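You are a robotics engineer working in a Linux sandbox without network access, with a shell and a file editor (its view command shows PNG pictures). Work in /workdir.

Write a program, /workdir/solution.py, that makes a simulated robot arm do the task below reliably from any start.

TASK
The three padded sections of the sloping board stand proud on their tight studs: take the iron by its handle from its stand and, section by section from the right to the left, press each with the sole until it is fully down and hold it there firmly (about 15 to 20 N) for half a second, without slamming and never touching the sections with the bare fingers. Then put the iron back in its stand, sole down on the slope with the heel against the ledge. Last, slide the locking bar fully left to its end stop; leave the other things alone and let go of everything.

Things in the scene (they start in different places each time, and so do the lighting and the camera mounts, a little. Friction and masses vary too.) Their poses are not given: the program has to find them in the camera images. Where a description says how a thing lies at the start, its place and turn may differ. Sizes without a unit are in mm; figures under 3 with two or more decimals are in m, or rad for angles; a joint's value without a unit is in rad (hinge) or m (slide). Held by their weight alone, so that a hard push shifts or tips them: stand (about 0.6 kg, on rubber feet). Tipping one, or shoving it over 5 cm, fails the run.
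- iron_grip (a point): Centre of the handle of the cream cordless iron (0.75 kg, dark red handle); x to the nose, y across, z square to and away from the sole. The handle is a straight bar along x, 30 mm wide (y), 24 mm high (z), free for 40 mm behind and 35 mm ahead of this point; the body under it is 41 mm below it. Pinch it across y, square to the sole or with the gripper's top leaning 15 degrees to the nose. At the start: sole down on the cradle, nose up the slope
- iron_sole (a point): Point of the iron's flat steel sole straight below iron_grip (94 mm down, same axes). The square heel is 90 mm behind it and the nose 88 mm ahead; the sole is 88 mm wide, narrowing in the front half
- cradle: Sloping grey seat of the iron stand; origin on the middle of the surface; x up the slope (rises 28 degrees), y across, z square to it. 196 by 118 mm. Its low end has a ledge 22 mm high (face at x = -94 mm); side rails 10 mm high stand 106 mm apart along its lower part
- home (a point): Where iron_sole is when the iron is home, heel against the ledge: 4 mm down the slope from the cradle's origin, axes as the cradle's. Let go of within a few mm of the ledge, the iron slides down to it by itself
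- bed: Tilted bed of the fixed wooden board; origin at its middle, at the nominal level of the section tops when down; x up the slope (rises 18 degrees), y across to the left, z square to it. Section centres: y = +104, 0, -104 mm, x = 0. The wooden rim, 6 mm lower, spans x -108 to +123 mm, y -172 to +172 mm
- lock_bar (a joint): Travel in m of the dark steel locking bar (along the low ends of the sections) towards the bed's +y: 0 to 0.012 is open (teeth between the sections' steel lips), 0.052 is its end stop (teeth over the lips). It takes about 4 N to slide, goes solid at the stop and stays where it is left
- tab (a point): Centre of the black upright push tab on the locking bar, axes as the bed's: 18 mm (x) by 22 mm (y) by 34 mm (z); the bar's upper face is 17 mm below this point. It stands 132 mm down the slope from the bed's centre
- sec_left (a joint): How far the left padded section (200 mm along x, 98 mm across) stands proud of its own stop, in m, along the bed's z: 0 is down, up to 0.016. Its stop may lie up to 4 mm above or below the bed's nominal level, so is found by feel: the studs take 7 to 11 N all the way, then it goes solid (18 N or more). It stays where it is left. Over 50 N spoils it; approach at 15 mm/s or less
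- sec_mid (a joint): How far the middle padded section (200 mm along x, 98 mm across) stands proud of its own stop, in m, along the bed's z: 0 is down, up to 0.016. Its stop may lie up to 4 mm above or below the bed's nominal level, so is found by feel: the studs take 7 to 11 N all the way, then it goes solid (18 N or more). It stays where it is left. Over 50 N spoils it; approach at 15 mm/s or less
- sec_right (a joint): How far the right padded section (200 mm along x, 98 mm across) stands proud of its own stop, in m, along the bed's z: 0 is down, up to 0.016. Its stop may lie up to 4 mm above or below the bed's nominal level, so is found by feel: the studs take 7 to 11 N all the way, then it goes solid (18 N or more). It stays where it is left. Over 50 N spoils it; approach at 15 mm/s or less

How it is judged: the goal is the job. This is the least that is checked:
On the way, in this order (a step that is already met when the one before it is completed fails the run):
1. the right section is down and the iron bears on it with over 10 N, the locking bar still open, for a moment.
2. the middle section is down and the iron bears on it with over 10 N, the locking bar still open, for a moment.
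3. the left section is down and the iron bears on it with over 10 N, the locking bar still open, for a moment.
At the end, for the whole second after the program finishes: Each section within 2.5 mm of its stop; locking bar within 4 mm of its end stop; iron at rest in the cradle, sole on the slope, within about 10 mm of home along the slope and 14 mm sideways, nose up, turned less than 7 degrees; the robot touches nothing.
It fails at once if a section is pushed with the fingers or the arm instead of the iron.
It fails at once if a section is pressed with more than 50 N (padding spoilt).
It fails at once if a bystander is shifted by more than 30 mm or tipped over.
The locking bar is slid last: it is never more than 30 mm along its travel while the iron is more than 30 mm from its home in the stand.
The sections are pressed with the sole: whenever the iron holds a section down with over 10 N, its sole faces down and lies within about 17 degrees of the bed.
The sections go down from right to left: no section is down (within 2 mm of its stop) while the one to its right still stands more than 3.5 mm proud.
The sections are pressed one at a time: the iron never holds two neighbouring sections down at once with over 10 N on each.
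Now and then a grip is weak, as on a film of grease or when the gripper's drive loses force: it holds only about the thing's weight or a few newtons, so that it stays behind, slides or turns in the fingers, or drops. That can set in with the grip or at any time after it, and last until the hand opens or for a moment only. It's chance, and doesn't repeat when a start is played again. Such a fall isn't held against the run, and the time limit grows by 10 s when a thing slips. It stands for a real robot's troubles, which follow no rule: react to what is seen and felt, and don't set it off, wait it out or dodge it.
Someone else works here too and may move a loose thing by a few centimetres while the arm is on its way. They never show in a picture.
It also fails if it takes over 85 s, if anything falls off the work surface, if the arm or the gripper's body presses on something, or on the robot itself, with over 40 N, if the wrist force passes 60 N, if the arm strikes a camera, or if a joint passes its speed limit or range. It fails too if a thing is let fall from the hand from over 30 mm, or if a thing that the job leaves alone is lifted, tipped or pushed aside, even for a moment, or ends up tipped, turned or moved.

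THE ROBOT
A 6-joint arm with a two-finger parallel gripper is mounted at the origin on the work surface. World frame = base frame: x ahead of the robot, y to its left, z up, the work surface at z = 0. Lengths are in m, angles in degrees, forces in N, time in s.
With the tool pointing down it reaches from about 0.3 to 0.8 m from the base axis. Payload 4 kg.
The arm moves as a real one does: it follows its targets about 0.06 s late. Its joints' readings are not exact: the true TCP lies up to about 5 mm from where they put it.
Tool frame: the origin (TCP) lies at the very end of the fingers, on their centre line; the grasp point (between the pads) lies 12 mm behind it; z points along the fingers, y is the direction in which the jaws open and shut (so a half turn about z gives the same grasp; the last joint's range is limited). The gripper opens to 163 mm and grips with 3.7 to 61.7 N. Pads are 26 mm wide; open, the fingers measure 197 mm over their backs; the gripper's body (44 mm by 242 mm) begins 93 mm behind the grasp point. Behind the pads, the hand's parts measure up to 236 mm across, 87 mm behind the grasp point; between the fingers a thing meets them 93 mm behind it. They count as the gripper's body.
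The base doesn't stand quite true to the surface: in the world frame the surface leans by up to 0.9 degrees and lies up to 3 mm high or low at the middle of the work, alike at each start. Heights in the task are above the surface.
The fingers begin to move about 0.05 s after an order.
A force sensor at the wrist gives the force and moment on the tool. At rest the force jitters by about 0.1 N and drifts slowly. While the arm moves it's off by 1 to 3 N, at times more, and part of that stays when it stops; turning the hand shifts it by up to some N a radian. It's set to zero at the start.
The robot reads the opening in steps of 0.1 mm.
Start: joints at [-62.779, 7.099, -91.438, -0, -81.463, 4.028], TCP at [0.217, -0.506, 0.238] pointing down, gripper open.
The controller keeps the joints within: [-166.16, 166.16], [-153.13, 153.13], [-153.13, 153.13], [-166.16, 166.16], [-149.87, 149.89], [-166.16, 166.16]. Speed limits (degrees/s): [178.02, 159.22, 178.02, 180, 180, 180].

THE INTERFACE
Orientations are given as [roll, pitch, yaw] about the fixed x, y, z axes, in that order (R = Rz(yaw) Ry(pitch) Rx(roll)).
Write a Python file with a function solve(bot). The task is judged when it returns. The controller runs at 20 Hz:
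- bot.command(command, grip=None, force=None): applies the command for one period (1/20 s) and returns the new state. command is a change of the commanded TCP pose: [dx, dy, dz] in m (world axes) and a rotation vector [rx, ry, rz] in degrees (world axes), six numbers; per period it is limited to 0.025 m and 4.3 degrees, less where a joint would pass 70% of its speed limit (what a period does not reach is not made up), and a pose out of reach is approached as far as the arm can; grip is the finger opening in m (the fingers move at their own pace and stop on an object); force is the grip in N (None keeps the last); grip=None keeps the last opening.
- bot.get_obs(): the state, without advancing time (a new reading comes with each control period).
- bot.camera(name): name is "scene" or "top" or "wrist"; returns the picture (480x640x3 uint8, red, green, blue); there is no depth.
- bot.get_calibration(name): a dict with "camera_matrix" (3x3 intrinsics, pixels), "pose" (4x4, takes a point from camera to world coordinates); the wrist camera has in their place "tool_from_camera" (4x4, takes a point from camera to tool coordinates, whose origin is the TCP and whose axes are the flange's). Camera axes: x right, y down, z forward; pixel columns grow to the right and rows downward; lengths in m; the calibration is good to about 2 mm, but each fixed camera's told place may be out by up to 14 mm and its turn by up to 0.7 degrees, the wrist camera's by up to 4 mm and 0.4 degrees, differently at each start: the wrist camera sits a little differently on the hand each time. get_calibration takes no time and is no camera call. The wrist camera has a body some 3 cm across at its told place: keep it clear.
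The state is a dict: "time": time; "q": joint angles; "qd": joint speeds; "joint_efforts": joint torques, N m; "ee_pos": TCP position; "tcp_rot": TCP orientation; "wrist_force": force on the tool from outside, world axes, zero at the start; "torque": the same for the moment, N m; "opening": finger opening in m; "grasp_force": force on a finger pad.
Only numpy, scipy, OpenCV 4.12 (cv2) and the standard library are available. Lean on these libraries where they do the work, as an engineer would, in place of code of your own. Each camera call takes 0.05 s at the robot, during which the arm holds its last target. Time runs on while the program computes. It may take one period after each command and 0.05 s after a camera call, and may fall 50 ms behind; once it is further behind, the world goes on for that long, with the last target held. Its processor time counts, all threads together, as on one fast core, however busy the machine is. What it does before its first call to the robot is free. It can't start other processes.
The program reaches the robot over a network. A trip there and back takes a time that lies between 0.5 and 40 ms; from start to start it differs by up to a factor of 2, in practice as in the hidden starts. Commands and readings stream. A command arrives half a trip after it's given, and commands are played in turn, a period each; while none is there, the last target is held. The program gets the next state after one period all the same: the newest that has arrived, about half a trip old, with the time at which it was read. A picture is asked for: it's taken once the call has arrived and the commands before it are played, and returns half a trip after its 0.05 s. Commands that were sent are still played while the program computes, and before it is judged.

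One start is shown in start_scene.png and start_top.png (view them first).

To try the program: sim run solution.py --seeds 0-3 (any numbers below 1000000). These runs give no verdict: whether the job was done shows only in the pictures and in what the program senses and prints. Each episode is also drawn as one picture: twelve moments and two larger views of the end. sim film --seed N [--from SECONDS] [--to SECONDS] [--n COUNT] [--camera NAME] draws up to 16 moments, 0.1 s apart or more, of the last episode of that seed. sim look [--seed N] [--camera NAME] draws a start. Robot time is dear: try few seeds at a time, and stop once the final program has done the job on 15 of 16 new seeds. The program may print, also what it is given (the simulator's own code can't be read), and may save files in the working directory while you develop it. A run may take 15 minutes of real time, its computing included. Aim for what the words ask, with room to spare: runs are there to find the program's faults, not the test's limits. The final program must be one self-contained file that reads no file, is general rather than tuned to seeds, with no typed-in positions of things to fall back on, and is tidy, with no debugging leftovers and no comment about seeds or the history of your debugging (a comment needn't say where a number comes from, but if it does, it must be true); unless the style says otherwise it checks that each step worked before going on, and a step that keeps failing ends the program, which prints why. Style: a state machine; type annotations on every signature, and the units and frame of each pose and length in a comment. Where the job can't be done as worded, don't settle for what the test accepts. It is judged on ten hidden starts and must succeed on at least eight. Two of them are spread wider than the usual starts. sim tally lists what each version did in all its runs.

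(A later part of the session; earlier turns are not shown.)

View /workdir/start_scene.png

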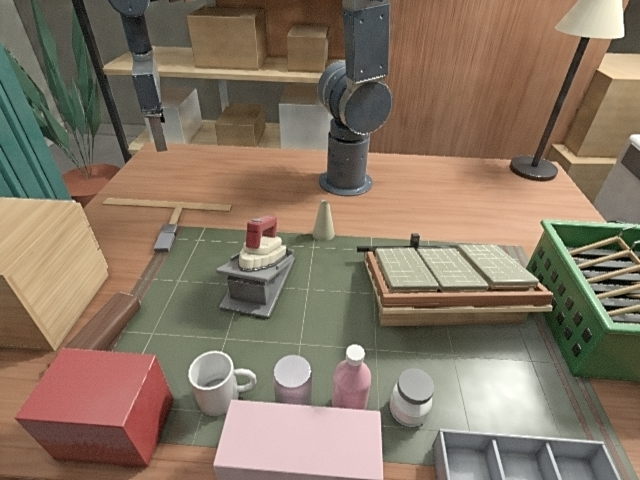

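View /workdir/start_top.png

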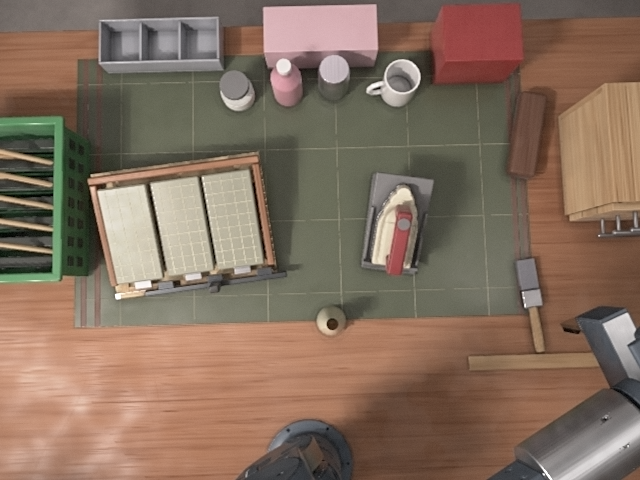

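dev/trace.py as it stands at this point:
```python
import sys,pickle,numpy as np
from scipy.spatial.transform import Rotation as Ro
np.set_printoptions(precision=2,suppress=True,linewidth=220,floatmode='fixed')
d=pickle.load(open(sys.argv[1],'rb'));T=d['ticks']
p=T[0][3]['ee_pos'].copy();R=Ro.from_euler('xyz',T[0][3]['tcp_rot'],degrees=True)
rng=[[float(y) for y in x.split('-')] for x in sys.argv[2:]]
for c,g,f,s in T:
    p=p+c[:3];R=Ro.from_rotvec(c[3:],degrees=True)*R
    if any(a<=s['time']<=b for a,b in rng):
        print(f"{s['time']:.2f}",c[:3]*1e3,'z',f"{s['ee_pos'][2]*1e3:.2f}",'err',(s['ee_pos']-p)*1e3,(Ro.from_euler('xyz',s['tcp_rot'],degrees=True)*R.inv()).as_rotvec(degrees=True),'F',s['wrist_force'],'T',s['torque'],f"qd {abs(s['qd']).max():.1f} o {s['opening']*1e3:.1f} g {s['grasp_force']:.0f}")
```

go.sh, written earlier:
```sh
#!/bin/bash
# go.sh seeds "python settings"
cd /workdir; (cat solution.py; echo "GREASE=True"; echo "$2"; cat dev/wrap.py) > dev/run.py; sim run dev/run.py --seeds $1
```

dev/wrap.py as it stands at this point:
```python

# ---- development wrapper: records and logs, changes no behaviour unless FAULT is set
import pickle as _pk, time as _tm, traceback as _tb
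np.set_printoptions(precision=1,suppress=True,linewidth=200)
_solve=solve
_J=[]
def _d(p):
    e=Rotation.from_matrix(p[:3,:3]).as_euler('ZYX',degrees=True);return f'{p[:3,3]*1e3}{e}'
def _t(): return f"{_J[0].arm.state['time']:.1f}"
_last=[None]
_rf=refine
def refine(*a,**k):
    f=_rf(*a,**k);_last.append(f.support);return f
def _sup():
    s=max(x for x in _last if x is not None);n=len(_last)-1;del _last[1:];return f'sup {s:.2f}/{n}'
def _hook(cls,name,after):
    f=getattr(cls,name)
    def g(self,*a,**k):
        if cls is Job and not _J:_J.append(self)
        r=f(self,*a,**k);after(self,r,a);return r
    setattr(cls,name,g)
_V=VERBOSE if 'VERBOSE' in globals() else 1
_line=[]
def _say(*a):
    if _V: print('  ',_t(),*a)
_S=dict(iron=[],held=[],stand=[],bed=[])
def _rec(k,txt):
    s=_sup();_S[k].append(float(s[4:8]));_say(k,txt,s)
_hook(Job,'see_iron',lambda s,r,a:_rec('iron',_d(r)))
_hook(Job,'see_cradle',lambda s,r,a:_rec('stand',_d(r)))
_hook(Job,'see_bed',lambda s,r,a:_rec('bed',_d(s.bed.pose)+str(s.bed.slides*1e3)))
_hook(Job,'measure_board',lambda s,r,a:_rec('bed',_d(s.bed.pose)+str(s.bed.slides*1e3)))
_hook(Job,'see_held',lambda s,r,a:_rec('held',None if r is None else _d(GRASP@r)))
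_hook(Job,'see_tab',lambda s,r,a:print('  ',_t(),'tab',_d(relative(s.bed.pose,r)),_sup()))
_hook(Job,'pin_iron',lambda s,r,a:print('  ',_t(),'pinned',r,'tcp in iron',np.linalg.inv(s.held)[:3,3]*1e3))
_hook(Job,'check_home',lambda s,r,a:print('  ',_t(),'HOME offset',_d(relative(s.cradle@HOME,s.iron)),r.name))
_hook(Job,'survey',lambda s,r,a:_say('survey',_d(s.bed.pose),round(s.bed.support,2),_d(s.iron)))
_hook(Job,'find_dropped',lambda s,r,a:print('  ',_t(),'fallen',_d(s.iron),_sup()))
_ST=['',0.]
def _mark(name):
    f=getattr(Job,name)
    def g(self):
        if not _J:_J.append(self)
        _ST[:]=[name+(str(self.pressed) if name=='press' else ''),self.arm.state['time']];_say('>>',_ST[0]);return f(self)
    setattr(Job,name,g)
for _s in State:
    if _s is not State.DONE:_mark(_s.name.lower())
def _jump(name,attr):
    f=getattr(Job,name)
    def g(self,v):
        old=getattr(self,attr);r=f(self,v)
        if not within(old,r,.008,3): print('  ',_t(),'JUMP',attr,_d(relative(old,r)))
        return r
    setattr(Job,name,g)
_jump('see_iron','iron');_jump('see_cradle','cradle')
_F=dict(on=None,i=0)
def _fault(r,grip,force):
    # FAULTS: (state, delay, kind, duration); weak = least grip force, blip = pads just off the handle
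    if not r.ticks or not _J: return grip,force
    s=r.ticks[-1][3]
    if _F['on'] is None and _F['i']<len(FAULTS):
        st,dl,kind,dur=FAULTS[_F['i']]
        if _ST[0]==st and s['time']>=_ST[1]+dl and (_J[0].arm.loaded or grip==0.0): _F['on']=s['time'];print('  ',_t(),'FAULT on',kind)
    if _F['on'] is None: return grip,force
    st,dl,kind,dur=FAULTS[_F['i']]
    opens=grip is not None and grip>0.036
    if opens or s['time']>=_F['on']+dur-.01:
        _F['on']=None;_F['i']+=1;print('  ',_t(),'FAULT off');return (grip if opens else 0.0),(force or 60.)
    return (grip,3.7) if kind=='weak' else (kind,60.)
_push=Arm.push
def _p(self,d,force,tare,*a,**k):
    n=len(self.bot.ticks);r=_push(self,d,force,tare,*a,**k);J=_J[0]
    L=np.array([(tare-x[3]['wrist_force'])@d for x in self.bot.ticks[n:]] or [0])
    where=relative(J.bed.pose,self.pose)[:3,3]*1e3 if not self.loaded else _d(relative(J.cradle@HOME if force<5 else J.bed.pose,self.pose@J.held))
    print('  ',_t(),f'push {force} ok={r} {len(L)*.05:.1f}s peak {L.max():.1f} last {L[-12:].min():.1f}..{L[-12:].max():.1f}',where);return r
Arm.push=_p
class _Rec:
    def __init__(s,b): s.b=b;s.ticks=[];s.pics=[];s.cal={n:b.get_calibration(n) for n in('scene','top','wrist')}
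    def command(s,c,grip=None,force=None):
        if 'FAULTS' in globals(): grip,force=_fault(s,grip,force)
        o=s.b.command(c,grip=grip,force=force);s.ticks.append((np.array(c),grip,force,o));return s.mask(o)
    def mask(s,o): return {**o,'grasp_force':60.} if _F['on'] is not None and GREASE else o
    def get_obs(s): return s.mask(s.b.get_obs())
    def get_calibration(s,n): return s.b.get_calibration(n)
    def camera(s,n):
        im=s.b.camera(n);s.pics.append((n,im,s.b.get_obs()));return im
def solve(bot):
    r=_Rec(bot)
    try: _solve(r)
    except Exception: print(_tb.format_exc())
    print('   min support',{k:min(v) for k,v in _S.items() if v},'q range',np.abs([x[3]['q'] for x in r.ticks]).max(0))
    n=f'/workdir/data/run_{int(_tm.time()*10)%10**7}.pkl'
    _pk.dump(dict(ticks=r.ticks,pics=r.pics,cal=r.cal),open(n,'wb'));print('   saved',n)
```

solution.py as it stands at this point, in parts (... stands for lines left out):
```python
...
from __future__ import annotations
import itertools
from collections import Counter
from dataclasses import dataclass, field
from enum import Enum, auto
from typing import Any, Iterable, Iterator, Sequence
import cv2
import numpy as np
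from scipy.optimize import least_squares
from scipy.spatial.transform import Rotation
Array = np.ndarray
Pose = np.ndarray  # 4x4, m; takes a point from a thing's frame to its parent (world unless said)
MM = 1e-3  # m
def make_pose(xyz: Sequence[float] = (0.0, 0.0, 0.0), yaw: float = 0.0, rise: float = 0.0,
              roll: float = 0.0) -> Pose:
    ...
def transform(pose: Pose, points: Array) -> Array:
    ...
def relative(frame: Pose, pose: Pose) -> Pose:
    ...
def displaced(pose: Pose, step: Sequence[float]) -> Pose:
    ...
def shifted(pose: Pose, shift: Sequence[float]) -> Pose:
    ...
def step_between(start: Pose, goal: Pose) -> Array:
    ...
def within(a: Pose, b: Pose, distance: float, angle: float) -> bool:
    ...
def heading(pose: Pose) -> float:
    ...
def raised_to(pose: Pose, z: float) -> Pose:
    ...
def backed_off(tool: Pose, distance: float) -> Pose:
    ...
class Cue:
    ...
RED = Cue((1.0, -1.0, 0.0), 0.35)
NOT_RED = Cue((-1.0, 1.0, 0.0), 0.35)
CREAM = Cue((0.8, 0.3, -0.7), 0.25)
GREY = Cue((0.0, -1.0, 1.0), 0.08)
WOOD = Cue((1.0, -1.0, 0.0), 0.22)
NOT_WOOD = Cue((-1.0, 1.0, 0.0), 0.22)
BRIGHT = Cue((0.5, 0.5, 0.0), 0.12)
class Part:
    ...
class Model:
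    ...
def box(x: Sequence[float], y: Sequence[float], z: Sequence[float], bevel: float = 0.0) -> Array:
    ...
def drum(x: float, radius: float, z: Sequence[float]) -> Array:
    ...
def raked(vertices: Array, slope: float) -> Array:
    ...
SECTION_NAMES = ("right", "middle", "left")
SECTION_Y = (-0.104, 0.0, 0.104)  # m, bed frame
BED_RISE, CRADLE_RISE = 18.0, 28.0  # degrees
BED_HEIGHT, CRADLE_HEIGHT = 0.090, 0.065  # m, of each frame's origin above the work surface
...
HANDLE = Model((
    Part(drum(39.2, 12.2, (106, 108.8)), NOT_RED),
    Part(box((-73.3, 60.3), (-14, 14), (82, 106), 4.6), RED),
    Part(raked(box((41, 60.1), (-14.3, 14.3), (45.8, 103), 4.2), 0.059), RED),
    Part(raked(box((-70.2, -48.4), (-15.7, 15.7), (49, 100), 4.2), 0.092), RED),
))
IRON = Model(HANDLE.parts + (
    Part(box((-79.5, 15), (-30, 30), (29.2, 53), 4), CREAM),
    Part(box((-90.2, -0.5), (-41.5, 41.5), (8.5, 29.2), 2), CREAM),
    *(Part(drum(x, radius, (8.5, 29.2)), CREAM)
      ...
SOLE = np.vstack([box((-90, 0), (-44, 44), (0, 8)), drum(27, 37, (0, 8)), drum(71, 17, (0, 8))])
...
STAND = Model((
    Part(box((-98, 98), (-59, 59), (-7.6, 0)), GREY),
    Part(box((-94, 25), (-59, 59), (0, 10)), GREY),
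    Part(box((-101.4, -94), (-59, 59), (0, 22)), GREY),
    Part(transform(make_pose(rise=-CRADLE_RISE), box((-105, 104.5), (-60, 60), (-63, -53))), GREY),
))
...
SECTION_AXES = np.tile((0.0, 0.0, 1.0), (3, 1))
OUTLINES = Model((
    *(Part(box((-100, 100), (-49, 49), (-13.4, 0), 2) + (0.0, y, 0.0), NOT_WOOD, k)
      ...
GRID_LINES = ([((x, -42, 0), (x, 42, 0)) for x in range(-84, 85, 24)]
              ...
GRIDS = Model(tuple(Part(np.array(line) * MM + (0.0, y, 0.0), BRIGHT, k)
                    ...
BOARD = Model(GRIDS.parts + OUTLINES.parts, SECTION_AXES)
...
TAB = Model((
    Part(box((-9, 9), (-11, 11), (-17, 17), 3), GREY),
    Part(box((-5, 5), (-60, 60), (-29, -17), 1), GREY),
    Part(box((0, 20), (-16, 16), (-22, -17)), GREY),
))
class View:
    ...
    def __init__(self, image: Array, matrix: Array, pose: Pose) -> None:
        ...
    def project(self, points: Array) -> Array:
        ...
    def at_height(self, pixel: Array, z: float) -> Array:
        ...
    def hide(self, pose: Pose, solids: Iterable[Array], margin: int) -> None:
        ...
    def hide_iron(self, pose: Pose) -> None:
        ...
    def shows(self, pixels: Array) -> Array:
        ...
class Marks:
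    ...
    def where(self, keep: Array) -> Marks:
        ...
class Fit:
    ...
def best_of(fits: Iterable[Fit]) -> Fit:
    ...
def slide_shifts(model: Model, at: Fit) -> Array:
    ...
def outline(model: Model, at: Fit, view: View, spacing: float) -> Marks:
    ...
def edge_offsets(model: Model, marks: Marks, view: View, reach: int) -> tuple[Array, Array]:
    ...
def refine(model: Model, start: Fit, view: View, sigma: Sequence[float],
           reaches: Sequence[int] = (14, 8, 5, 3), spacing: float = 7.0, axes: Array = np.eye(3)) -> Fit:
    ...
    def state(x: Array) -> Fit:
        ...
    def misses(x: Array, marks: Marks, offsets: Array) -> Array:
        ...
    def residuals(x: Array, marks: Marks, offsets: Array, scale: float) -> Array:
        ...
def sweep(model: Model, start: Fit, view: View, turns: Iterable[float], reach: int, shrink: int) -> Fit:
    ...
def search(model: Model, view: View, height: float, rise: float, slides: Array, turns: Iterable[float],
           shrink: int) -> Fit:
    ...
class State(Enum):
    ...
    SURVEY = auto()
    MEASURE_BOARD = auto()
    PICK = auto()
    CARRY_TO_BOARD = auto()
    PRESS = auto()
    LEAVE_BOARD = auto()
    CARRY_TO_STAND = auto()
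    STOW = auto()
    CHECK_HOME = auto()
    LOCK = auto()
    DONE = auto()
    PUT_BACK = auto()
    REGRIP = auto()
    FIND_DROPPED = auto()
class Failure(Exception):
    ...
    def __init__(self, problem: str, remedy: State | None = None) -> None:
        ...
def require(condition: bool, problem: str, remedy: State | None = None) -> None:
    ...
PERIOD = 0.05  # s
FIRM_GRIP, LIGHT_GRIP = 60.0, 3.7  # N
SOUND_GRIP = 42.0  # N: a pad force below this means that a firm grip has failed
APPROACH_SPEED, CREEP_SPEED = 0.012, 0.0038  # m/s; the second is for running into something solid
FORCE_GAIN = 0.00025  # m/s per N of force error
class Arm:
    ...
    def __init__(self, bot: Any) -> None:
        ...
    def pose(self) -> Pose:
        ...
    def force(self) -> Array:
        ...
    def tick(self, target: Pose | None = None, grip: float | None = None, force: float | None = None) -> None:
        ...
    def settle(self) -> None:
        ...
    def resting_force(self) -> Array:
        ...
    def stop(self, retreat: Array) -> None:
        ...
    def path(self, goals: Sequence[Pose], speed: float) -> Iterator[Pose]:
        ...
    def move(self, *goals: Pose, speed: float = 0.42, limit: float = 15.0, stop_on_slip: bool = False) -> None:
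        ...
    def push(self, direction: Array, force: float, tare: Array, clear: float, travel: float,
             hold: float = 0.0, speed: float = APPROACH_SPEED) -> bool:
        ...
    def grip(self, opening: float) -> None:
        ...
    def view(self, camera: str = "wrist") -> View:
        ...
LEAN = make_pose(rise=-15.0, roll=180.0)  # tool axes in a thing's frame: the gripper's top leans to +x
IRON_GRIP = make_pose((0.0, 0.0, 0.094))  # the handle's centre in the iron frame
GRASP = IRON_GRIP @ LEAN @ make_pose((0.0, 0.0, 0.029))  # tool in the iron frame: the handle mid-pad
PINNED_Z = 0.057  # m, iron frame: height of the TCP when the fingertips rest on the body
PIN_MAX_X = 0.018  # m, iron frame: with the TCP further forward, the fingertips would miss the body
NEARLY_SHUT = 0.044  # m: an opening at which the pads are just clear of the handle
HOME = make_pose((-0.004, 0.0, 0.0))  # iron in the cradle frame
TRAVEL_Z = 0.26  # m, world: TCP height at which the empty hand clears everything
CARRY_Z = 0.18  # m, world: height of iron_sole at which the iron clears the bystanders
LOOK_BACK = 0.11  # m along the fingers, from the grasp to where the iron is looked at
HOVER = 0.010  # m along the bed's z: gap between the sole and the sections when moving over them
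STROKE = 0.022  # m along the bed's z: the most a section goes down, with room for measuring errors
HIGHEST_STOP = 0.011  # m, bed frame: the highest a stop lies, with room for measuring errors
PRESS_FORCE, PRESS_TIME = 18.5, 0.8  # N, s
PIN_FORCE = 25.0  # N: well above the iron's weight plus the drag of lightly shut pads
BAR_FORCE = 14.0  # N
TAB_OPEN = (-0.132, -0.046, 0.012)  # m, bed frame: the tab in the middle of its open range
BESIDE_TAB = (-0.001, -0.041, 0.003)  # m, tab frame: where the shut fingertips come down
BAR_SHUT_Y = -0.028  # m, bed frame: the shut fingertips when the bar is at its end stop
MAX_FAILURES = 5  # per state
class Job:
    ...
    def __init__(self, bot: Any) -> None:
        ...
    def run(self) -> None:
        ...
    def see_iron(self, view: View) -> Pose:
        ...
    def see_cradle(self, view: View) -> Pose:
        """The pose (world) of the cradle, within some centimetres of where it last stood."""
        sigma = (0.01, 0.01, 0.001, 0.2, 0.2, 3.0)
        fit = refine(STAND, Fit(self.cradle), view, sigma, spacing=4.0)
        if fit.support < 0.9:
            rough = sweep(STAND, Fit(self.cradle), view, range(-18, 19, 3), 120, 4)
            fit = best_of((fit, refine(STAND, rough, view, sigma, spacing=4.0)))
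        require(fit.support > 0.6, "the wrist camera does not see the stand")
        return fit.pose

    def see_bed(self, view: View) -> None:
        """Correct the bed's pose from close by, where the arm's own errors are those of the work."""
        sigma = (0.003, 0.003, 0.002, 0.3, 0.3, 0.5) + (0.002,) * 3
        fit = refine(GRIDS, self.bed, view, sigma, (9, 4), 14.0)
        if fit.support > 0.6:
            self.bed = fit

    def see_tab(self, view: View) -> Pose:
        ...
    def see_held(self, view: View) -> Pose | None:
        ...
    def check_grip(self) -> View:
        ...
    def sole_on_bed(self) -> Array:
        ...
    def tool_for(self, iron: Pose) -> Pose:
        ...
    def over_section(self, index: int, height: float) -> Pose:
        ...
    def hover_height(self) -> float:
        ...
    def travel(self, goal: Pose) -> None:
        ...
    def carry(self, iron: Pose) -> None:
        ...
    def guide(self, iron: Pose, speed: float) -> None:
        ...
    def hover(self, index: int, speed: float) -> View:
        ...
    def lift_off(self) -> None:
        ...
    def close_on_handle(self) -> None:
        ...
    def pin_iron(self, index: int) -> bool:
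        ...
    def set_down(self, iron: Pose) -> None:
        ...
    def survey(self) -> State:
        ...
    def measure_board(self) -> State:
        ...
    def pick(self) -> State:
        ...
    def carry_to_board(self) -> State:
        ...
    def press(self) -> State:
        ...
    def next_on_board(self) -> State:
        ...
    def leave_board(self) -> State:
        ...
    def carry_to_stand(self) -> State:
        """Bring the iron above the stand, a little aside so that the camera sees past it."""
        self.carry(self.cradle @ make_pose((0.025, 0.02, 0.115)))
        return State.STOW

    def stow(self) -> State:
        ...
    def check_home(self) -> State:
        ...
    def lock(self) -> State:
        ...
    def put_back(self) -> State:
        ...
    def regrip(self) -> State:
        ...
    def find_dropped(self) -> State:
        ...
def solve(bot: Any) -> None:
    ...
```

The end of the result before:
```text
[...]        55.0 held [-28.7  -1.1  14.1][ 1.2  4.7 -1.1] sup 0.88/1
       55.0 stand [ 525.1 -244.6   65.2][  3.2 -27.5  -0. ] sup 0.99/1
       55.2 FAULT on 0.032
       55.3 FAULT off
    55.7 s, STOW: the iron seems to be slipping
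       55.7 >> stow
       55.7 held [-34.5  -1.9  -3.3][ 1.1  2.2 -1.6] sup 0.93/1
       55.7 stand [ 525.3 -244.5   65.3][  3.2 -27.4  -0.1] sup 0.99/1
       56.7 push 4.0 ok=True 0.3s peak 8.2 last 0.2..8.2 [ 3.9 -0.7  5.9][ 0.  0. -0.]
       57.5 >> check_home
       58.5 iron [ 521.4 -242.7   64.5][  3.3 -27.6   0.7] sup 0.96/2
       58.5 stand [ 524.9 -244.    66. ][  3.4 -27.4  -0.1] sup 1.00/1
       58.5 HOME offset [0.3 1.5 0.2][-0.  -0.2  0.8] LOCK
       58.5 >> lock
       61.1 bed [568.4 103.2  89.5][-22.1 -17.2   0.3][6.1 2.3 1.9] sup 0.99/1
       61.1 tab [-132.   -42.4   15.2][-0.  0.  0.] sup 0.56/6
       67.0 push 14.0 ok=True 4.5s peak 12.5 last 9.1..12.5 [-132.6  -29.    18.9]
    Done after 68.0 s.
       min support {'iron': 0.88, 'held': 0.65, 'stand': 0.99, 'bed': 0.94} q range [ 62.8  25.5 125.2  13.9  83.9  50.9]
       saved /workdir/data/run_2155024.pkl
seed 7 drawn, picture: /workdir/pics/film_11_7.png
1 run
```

```bash
cd /workdir; python3 dev/trace.py data/run_2155024.pkl 9.4-12.2 | awk 'NR%2' | sed 's/\[.*F/F/'; sed -i 's/sigma = (0.003, 0.003, 0.002, 0.3, 0.3, 0.5)/sigma = (0.003, 0.003, 0.001, 0.3, 0.3, 0.5)/' solution.py; dev/go.sh 10 "VERBOSE=0;FAULTS=[('carry_to_board',1.3,0.04,0.3)]"; dev/go.sh 8 "VERBOSE=0;FAULTS=[('carry_to_stand',0.45,0.04,0.3)]"
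```

```text
9.43 F [-2.03 -1.03  0.47] T [-0.28  0.27 -0.08] qd 0.1 o 29.4 g 60
9.62 F [-1.76 -0.96  0.53] T [-0.28  0.27 -0.08] qd 0.1 o 29.4 g 60
9.72 F [ 1.10 -0.31 -8.20] T [-0.15  0.20 -0.06] qd 5.1 o 29.4 g 60
9.82 F [ 0.48  0.31 -7.91] T [ 0.07  0.15 -0.04] qd 12.3 o 29.4 g 60
9.92 F [-1.41  0.43 -6.16] T [0.02 0.71 0.04] qd 5.3 o 29.4 g 60
10.10 F [ 0.04  0.99 -6.39] T [ 0.11  0.23 -0.03] qd 1.2 o 29.5 g 60
10.20 F [ 0.25  0.17 -8.37] T [-0.09  0.17 -0.05] qd 4.1 o 29.5 g 60
10.30 F [ -0.78   1.62 -10.02] T [-0.05  0.65  0.02] qd 19.3 o 29.5 g 60
10.40 F [-3.09 -1.82 -7.99] T [-0.03  0.82  0.03] qd 27.4 o 29.5 g 60
10.50 F [-0.96 -0.97 -6.81] T [-0.04  0.67  0.03] qd 30.7 o 29.5 g 60
10.60 F [-1.44 -0.35 -5.22] T [-0.03  0.60  0.02] qd 24.1 o 29.5 g 60
10.70 F [-2.85  1.70 -4.77] T [-0.02  0.52  0.03] qd 11.6 o 29.5 g 60
10.80 F [-3.08 -1.27 -7.87] T [-0.29  0.81 -0.04] qd 20.0 o 29.5 g 60
10.90 F [-1.94 -1.42 -7.95] T [-0.33  0.64 -0.05] qd 43.9 o 29.5 g 60
11.00 F [ 0.80  0.18 -8.36] T [-0.25  0.65 -0.03] qd 69.2 o 29.5 g 60
11.10 F [ -1.35   0.56 -10.38] T [-0.17  0.58 -0.02] qd 88.9 o 29.5 g 60
11.20 F [-3.80  0.57 -5.69] T [-0.03  0.49 -0.00] qd 98.1 o 29.5 g 60
11.30 F [-2.44 -0.02 -7.99] T [0.13 0.40 0.02] qd 95.1 o 29.5 g 60
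11.40 F [-2.73  2.84 -9.18] T [0.26 0.39 0.02] qd 81.3 o 29.5 g 60
11.50 F [-0.75  2.78 -7.68] T [0.35 0.24 0.02] qd 60.5 o 29.5 g 60
11.60 F [-0.14  1.99 -6.71] T [0.38 0.19 0.02] qd 37.0 o 29.5 g 60
11.70 F [-0.87  2.57 -7.16] T [0.33 0.18 0.02] qd 15.8 o 29.5 g 60
11.80 F [-0.63  0.84 -7.74] T [0.20 0.17 0.02] qd 3.0 o 29.5 g 60
11.90 F [-0.86  0.95 -7.68] T [0.07 0.18 0.01] qd 0.3 o 29.5 g 60
12.15 F [-0.62  0.57 -7.84] T [0.08 0.18 0.01] qd 0.3 o 29.5 g 60
seed 10: ran (76.76 s, 3.2 s of it while the program computed)
  peaks (forces smoothed over 0.04 s; joint_speed as a share of its limit): {'wrist_N': 22.3, 'joint_speed': 0.4}
  printed:
       7.6 JUMP iron [-1.2  5.9 -3.5][3.  0.  2.5]
       12.4 FAULT on 0.04
       12.7 FAULT off
    12.9 s, CARRY_TO_BOARD: the iron is not between the fingers
       21.8 fallen [ 556.5 -106.9   -1. ][72.8 -0.4  0.7] sup 0.95/9
    29.6 s, PRESS: the grip gave way
       37.4 push 25.0 ok=True 6.1s peak 23.4 last 13.5..23.4 [   2.6 -103.6  -15.7][ 0.1 -0.3  0. ]
       37.5 pinned True tcp in iron [-0.3 -2.6 56.3]
       42.5 push 18.5 ok=True 1.8s peak 22.8 last 22.4..22.8 [   0.7 -104.5   -3.7][-0.  -0.1 -0. ]
       49.6 push 18.5 ok=True 4.5s peak 17.7 last 17.3..17.7 [ 0.5 -0.4  1.8][-0.  -0.1  0. ]
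       56.1 push 18.5 ok=True 3.9s peak 19.6 last 16.3..19.6 [  0.6 103.6   0.6][-0.  -0.1  0. ]
       64.5 push 4.0 ok=True 1.2s peak 3.4 last -0.1..3.4 [ 2.9 -1.3  1.9][-0.1 -0.1 -0. ]
       66.0 HOME offset [ 0.5 -3.6  0.3][-0.1 -0.3  0.4] LOCK
       69.1 tab [-132.   -42.6    9.9][-0.  0.  0.] sup 0.55/6
       74.4 push 14.0 ok=True 3.9s peak 12.2 last 3.4..12.2 [-132.4  -31.1   13.6]
    Done after 75.4 s.
       min support {'iron': 0.72, 'held': 0.59, 'stand': 0.99, 'bed': 0.89} q range [ 62.8  27.5 122.9  24.8  86.6  81.3]
       saved /workdir/data/run_2155788.pkl
seed 10 drawn, picture: /workdir/pics/film_12_10.png
1 run
seed 8: ran (69.88 s, 2.74 s of it while the program computed)
  peaks (forces smoothed over 0.04 s; joint_speed as a share of its limit): {'wrist_N': 16.16, 'joint_speed': 0.49}
  printed:
       6.5 JUMP iron [-1.7 13.1  0.4][-0.   0.5  0.4]
       17.6 push 18.5 ok=True 4.3s peak 18.4 last 17.7..18.4 [   0.5 -104.5   -1. ][ 0.  -0.1 -0. ]
       24.2 push 18.5 ok=True 4.0s peak 17.4 last 17.1..17.4 [ 0.6 -0.5 -0.5][ 0.  -0.1 -0. ]
       31.0 push 18.5 ok=True 4.0s peak 20.1 last 16.8..20.1 [  0.6 103.5   2.3][ 0.  -0.1 -0. ]
       34.1 FAULT on 0.04
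       34.4 FAULT off
    34.6 s, CARRY_TO_STAND: the iron is not between the fingers
       41.7 fallen [233.4  20.8   0.1][-3.6  0.9  0.1] sup 0.77/9
    46.4 s, PICK: the grip gave way
       48.7 push 4.0 ok=True 1.7s peak 5.0 last -0.0..5.0 [-294.9  177.3   83.6][ 4.7 27.8  2.3]
       58.0 push 4.0 ok=True 1.7s peak 4.7 last -0.3..4.7 [ 3.8 -0.4 -0.3][ 0.  -0.1  0. ]
       59.5 HOME offset [ 0.2 -0.3 -0.8][0.1 0.1 0.2] LOCK
       61.8 tab [-132.   -44.6   12.2][ 0.  0. -0.] sup 0.50/6
       67.5 push 14.0 ok=True 4.2s peak 12.1 last 3.7..12.1 [-132.4  -29.3   15.9]
    Done after 68.5 s.
       min support {'iron': 0.61, 'held': 0.62, 'stand': 0.98, 'bed': 0.87} q range [ 62.8  47.  139.    8.4 101.5  30.2]
       saved /workdir/data/run_2156386.pkl
seed 8 drawn, picture: /workdir/pics/film_13_8.png
1 run
```

```bash
cd /workdir; python3 dev/plot.py data/run_2155788.pkl 8 39;  cp m1.png m3.png; python3 dev/trace.py data/run_2155788.pkl 25.5-29.7 | awk 'NR%4==0' | sed 's/\[.*F/F/'; python3 dev/plot.py data/run_2156386.pkl 33 55; python3 dev/trace.py data/run_2156386.pkl 45-46.5 | awk 'NR%2==0' | sed 's/\[.*F/F/'
```

View /workdir/m3.png

View /workdir/m1.png

```text
25.66 F [ 0.33 -0.50  0.88] T [ 0.27  0.05 -0.03] qd 0.1 o 29.0 g 60
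26.20 F [ 0.27 -1.46 -8.29] T [ 0.58 -0.07 -0.01] qd 12.3 o 29.0 g 60
26.40 F [  2.59  -4.84 -10.72] T [-0.52 -0.46  0.04] qd 0.6 o 29.1 g 60
26.96 F [  5.54  -4.86 -16.18] T [-0.44 -1.37 -0.08] qd 7.5 o 29.1 g 60
27.16 F [ 1.54 -4.34 -9.63] T [-0.17 -0.17 -0.14] qd 31.7 o 29.3 g 60
27.36 F [ 3.21 -1.17 -7.63] T [ 0.61 -0.16  0.01] qd 34.8 o 29.3 g 60
27.56 F [ 1.31 -1.38 -3.88] T [ 0.56 -0.14  0.01] qd 15.0 o 29.3 g 60
27.76 F [ 1.05 -1.26 -6.09] T [ 0.60 -0.18  0.02] qd 13.7 o 29.3 g 60
27.96 F [ 0.64 -2.14 -7.64] T [ 0.54 -0.18  0.02] qd 33.9 o 29.3 g 60
28.16 F [ 0.93 -2.64 -4.93] T [ 0.45 -0.18  0.02] qd 53.8 o 29.3 g 60
28.36 F [ 0.82 -1.70 -8.57] T [ 0.36 -0.11  0.02] qd 67.3 o 29.3 g 60
28.56 F [ 1.93 -0.40 -6.38] T [ 0.25 -0.09  0.02] qd 71.0 o 29.3 g 60
28.76 F [-0.68 -2.16 -8.11] T [0.17 0.00 0.03] qd 63.8 o 29.3 g 60
28.96 F [ 0.37 -1.07 -6.76] T [0.12 0.09 0.02] qd 46.8 o 29.3 g 60
29.16 F [ 1.00 -0.69 -8.09] T [0.09 0.15 0.04] qd 24.4 o 29.3 g 60
29.36 F [ 0.07 -0.75 -6.93] T [0.06 0.15 0.03] qd 5.4 o 29.3 g 60
29.56 F [ 0.33 -0.86 -7.06] T [0.02 0.17 0.03] qd 0.3 o 29.3 g 60
45.06 F [ 2.81  0.09 -0.15] T [-0.03 -0.21 -0.03] qd 0.1 o 44.0 g 0
45.16 F [ 2.71 -0.06 -0.22] T [-0.03 -0.22 -0.03] qd 0.1 o 44.0 g 0
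45.26 F [ 2.75  0.09 -0.34] T [-0.03 -0.21 -0.03] qd 0.1 o 42.0 g 0
45.36 F [ 2.82 -0.02 -0.52] T [-0.02 -0.21 -0.03] qd 0.1 o 37.3 g 0
45.46 F [ 2.78  0.14 -0.51] T [-0.06 -0.21 -0.02] qd 0.5 o 32.5 g 0
45.56 F [ 2.58 -0.48  0.03] T [-0.10 -0.21 -0.02] qd 0.1 o 29.4 g 60
45.66 F [ 2.07 -0.46 -1.78] T [-0.15 -0.15  0.00] qd 0.0 o 29.4 g 60
45.85 F [ 1.77 -0.35 -2.19] T [-0.09 -0.16 -0.02] qd 0.0 o 29.4 g 56
45.95 F [ 2.84 -0.25 -5.52] T [-0.04 -0.41 -0.04] qd 2.3 o 29.4 g 56
46.05 F [ 1.24 -0.07 -5.58] T [-0.07 -0.30 -0.02] qd 15.9 o 29.6 g 56
46.15 F [ 3.54  0.79 -6.00] T [ 0.01 -0.53 -0.05] qd 5.0 o 29.8 g 60
46.25 F [ 2.40  0.01 -7.70] T [-0.05 -0.49 -0.03] qd 1.3 o 29.8 g 60
```

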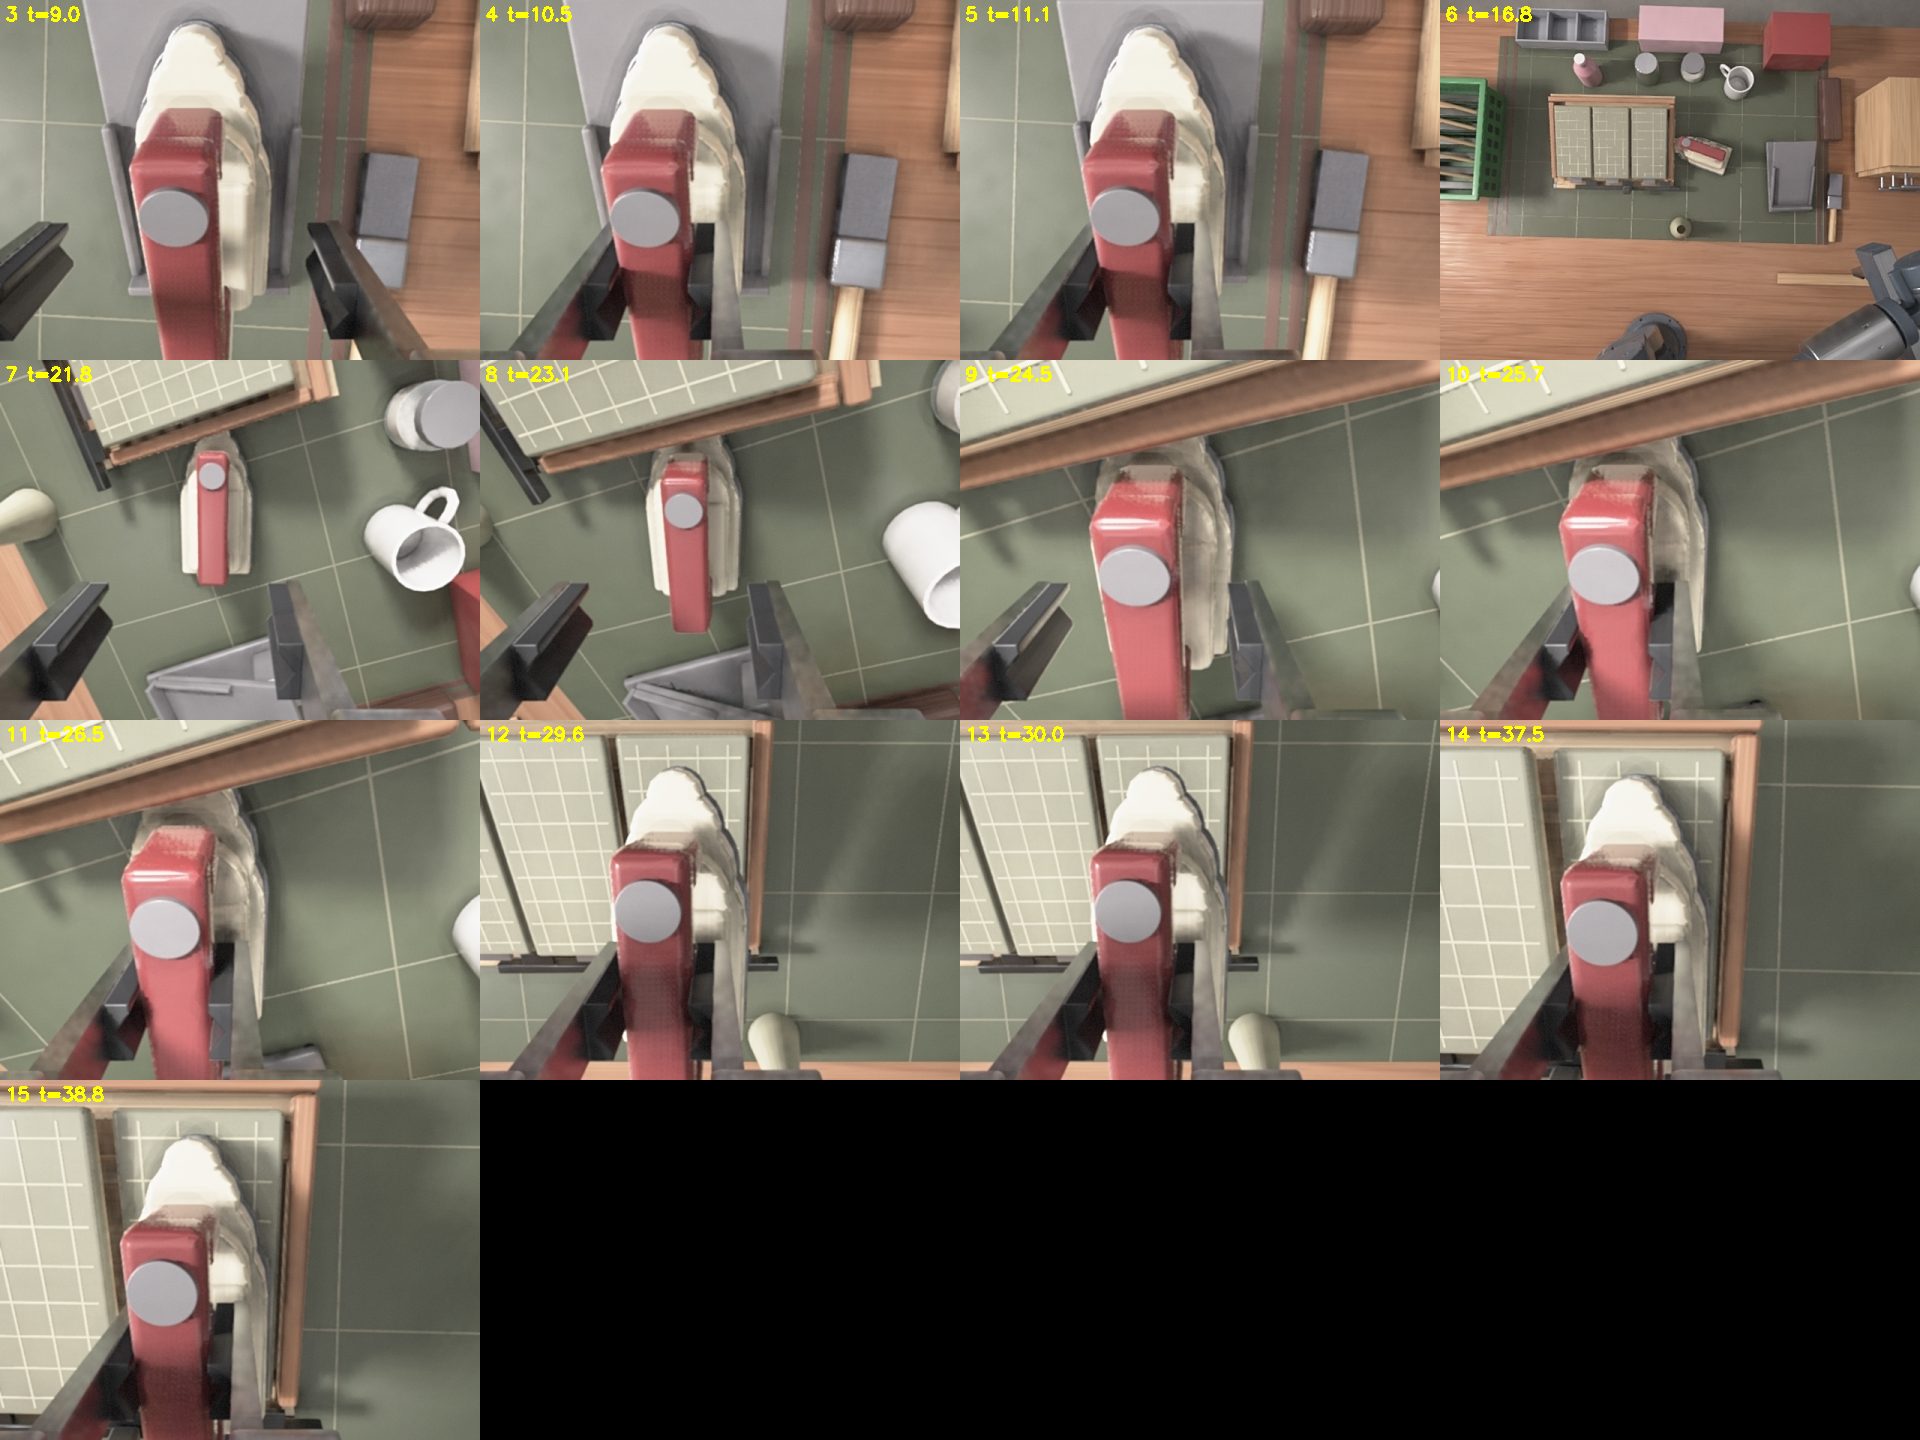

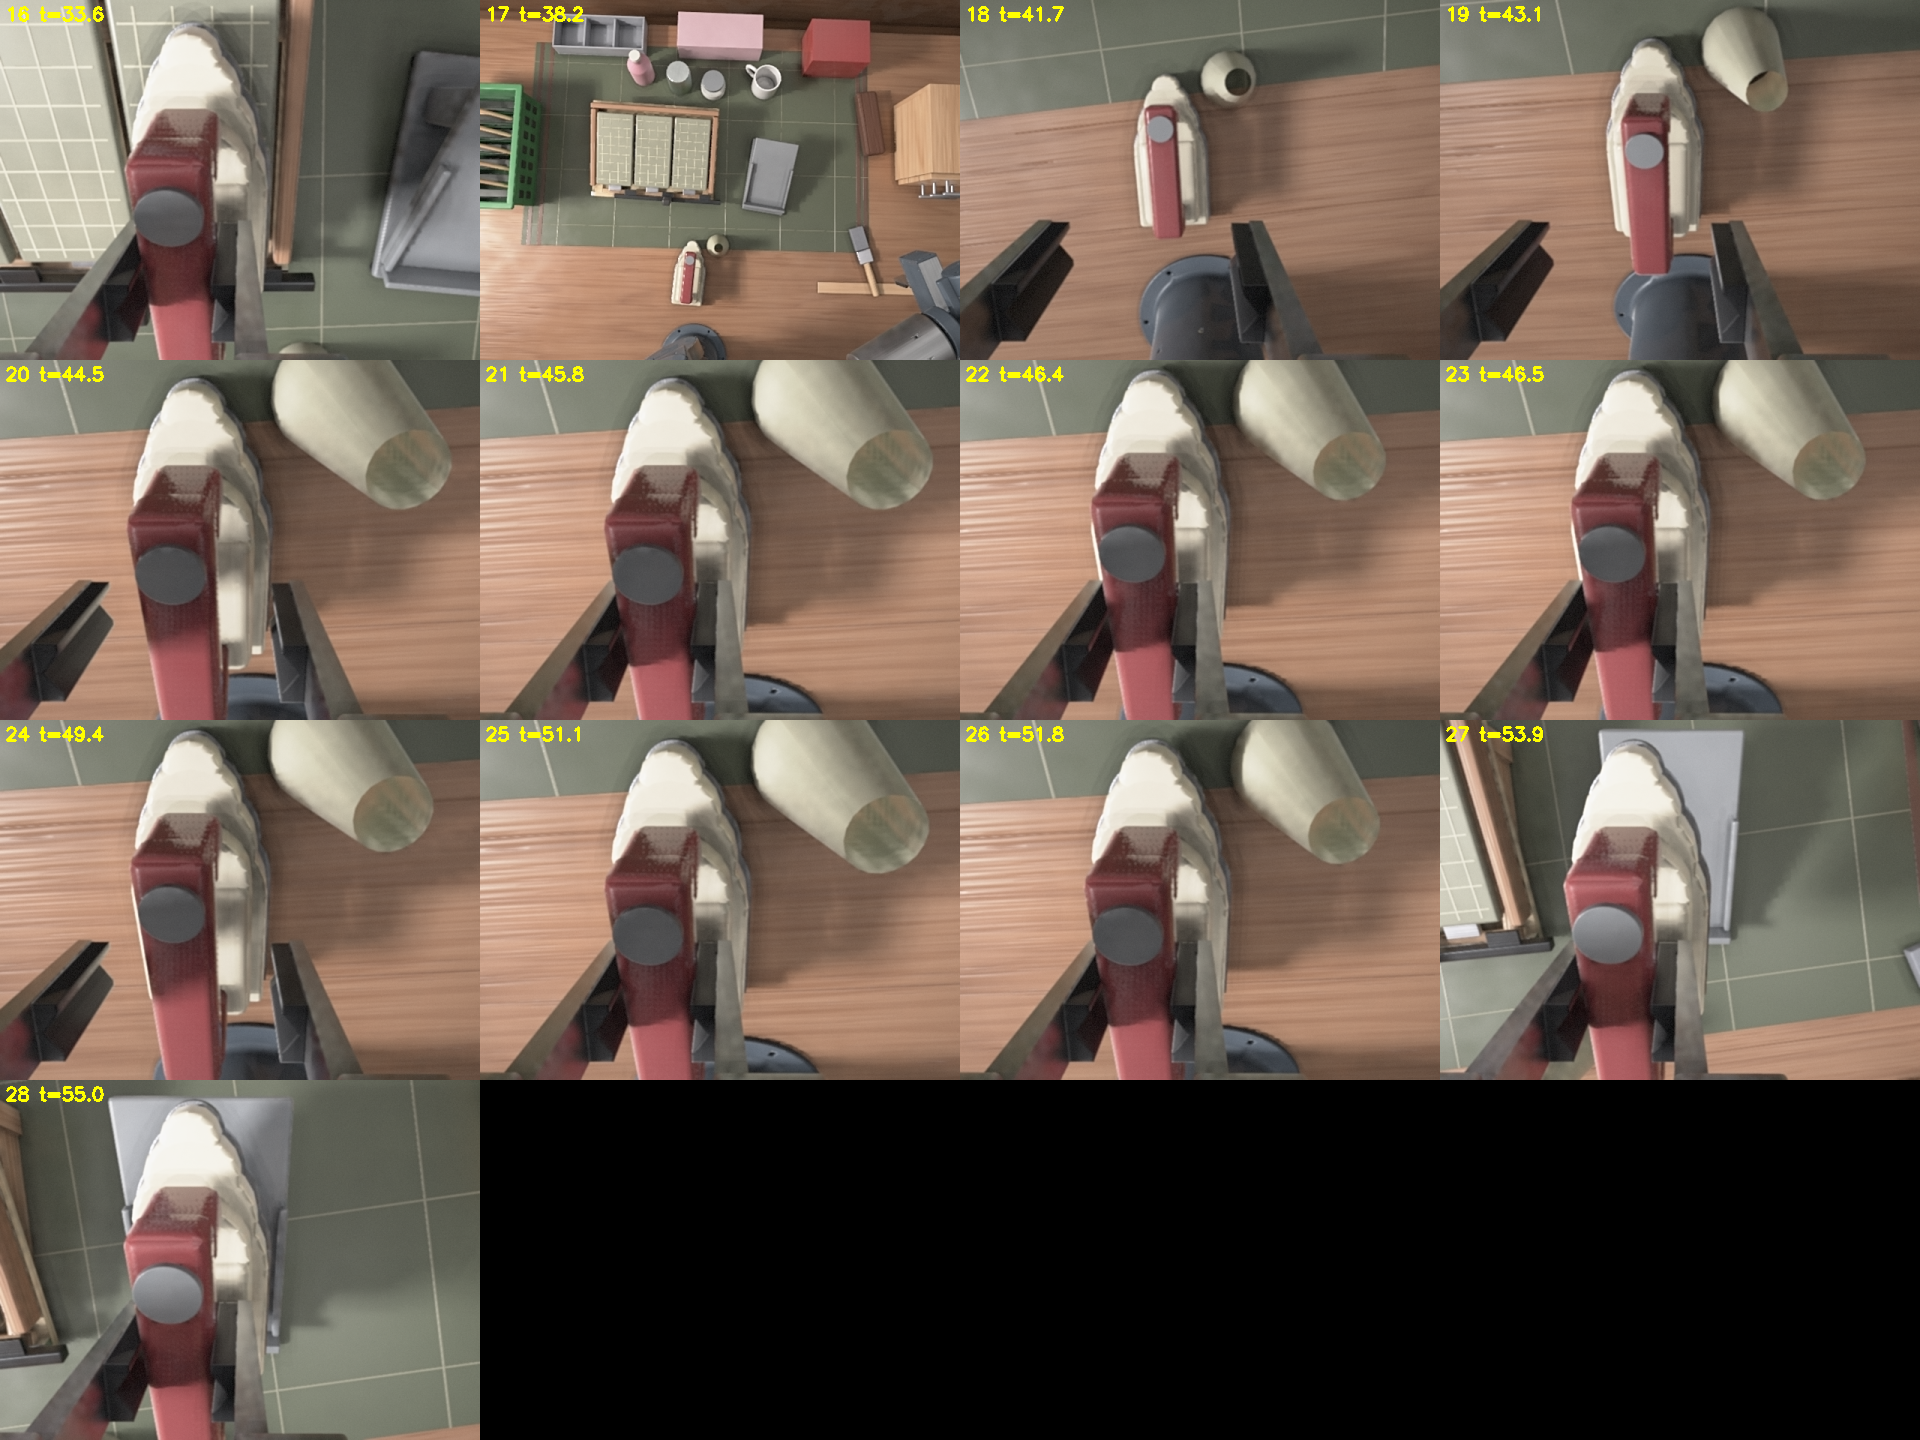

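```bash
cd /workdir; python3 - <<'E'
s=open('solution.py').read()
def rep(a,b):
    global s
    assert s.count(a)==1,(s.count(a),a);s=s.replace(a,b)
rep('''"""The pose (world) of the cradle, within some centimetres of where it last stood."""''','''"""The pose (world) of the cradle within some centimetres of where it last stood; there, if unseen."""''')
rep('''        require(fit.support > 0.6, "the wrist camera does not see the stand")
        return fit.pose
''','''        return fit.pose if fit.support > 0.65 else self.cradle
''')
rep("make_pose((0.025, 0.02, 0.115))","make_pose((0.03, 0.03, 0.115))")
rep("range(-18, 19, 3), 120, 4)","range(-21, 22, 3), 128, 4)")
open('solution.py','w').write(s)
s=open('dev/wrap.py').read()
s=s.replace("_say('>>',_ST[0]);return f(self)","""_say('>>',_ST[0])
        if name in globals().get('SHIFT',{}):
            at,st=SHIFT.pop(name);setattr(self,at,displaced(getattr(self,at),st));print('  ',_t(),'SHIFTED',at,st)
        return f(self)""")
open('dev/wrap.py','w').write(s)
E
dev/go.sh 11 "VERBOSE=0;SHIFT={'pick':('iron',(.03,-.03,0,0,0,10)),'carry_to_stand':('cradle',(-.035,-.03,0,0,0,8))};FAULTS=[('carry_to_board',0.3,0.04,0.3)]"; dev/go.sh 12 "VERBOSE=0;SHIFT={'carry_to_stand':('cradle',(.04,.025,0,0,0,-10))};FAULTS=[('stow',0.45,0.04,0.3)]"
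```

```text
seed 11: ran (67.32 s, 2.3 s of it while the program computed)
  peaks (forces smoothed over 0.04 s; joint_speed as a share of its limit): {'wrist_N': 12.27, 'joint_speed': 0.48}
  printed:
       4.1 SHIFTED iron (0.03, -0.03, 0, 0, 0, 10)
       7.1 JUMP iron [-22.5  33.4   6.6][-6.6  0.1 -3.2]
    7.1 s, PICK: the iron has been moved
       11.7 FAULT on 0.04
       12.0 FAULT off
    12.3 s, CARRY_TO_BOARD: the iron is not between the fingers
       17.5 fallen [ 433.5 -376.4   60.2][-13.5 -27.4   0.3] sup 0.94/9
       29.8 push 18.5 ok=True 4.1s peak 20.1 last 16.4..20.1 [   0.6 -104.3   -1.8][-0.  -0.1  0. ]
       37.4 push 18.5 ok=True 5.1s peak 18.4 last 17.2..18.4 [ 0.6 -0.3 -0.8][ 0.  -0.1  0. ]
       44.0 push 18.5 ok=True 4.5s peak 19.3 last 18.9..19.1 [  0.7 103.6  -6. ][ 0.  -0.1 -0. ]
       46.4 SHIFTED cradle (-0.035, -0.03, 0, 0, 0, 8)
       48.8 JUMP cradle [ -1.4 -12.5   0.1][10.4 -0.5  5. ]
       50.1 JUMP cradle [ 34.4  38.5 -18.6][-17.5  -0.9  -8.5]
       53.6 push 4.0 ok=True 1.1s peak 3.5 last 0.3..3.5 [ 3.6 -0.6  2. ][-0.  -0.1  0. ]
       55.1 HOME offset [ 1.1 -0.3  1. ][ 0.1 -0.6  0.5] LOCK
       58.1 tab [-132.   -45.9   10.3][-0.  0. -0.] sup 0.78/6
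       65.0 push 14.0 ok=True 5.5s peak 12.2 last 9.8..12.2 [-132.4  -26.4   14. ]
    Done after 66.0 s.
       min support {'iron': 0.81, 'held': 0.68, 'stand': 0.7, 'bed': 0.85} q range [ 62.8  23.5 123.4  12.3  86.1  61.9]
       saved /workdir/data/run_2157495.pkl
seed 11 drawn, picture: /workdir/pics/film_14_11.png
1 run
seed 12: ran (65.76 s, 2.51 s of it while the program computed)
  peaks (forces smoothed over 0.04 s; joint_speed as a share of its limit): {'wrist_N': 13.57, 'joint_speed': 0.41}
  printed:
       17.9 push 18.5 ok=True 4.2s peak 18.0 last 17.7..18.0 [   0.4 -104.4    3.3][-0.  -0.1  0. ]
       24.6 push 18.5 ok=True 4.2s peak 19.5 last 19.2..19.5 [ 0.6 -0.6  2.1][ 0.  -0.1 -0. ]
       31.9 push 18.5 ok=True 4.8s peak 18.4 last 17.2..18.4 [  0.6 103.4   1.1][ 0.  -0.1 -0. ]
       34.2 SHIFTED cradle (0.04, 0.025, 0, 0, 0, -10)
       36.0 JUMP cradle [-23.4 -38.3  13.2][ 9.  -0.1  4.7]
       36.4 FAULT on 0.04
       36.7 FAULT off
    36.9 s, STOW: the iron seems to be slipping
    37.3 s, STOW: the iron is not between the fingers
       44.9 fallen [ 673.9 -146.1   72.6][-13.9 -27.3  11.5] sup 0.99/9
       53.5 push 4.0 ok=True 0.6s peak 4.4 last 0.2..4.4 [-1.9 -0.5  0.9][ 0.   0.4 -0.1]
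       55.1 HOME offset [ 0.7 -0.1  0.8][-0.  -0.3  0.3] LOCK
       57.7 tab [-132.   -40.5   16.5][0. 0. 0.] sup 0.50/6
       63.4 push 14.0 ok=True 4.3s peak 12.3 last 3.4..12.3 [-136.3  -28.7   16.9]
    Done after 64.4 s.
       min support {'iron': 0.84, 'held': 0.74, 'stand': 0.99, 'bed': 0.83} q range [ 63.   31.9 123.7  13.4  89.2  27.6]
       saved /workdir/data/run_2158085.pkl
seed 12 drawn, picture: /workdir/pics/film_15_12.png
1 run
```

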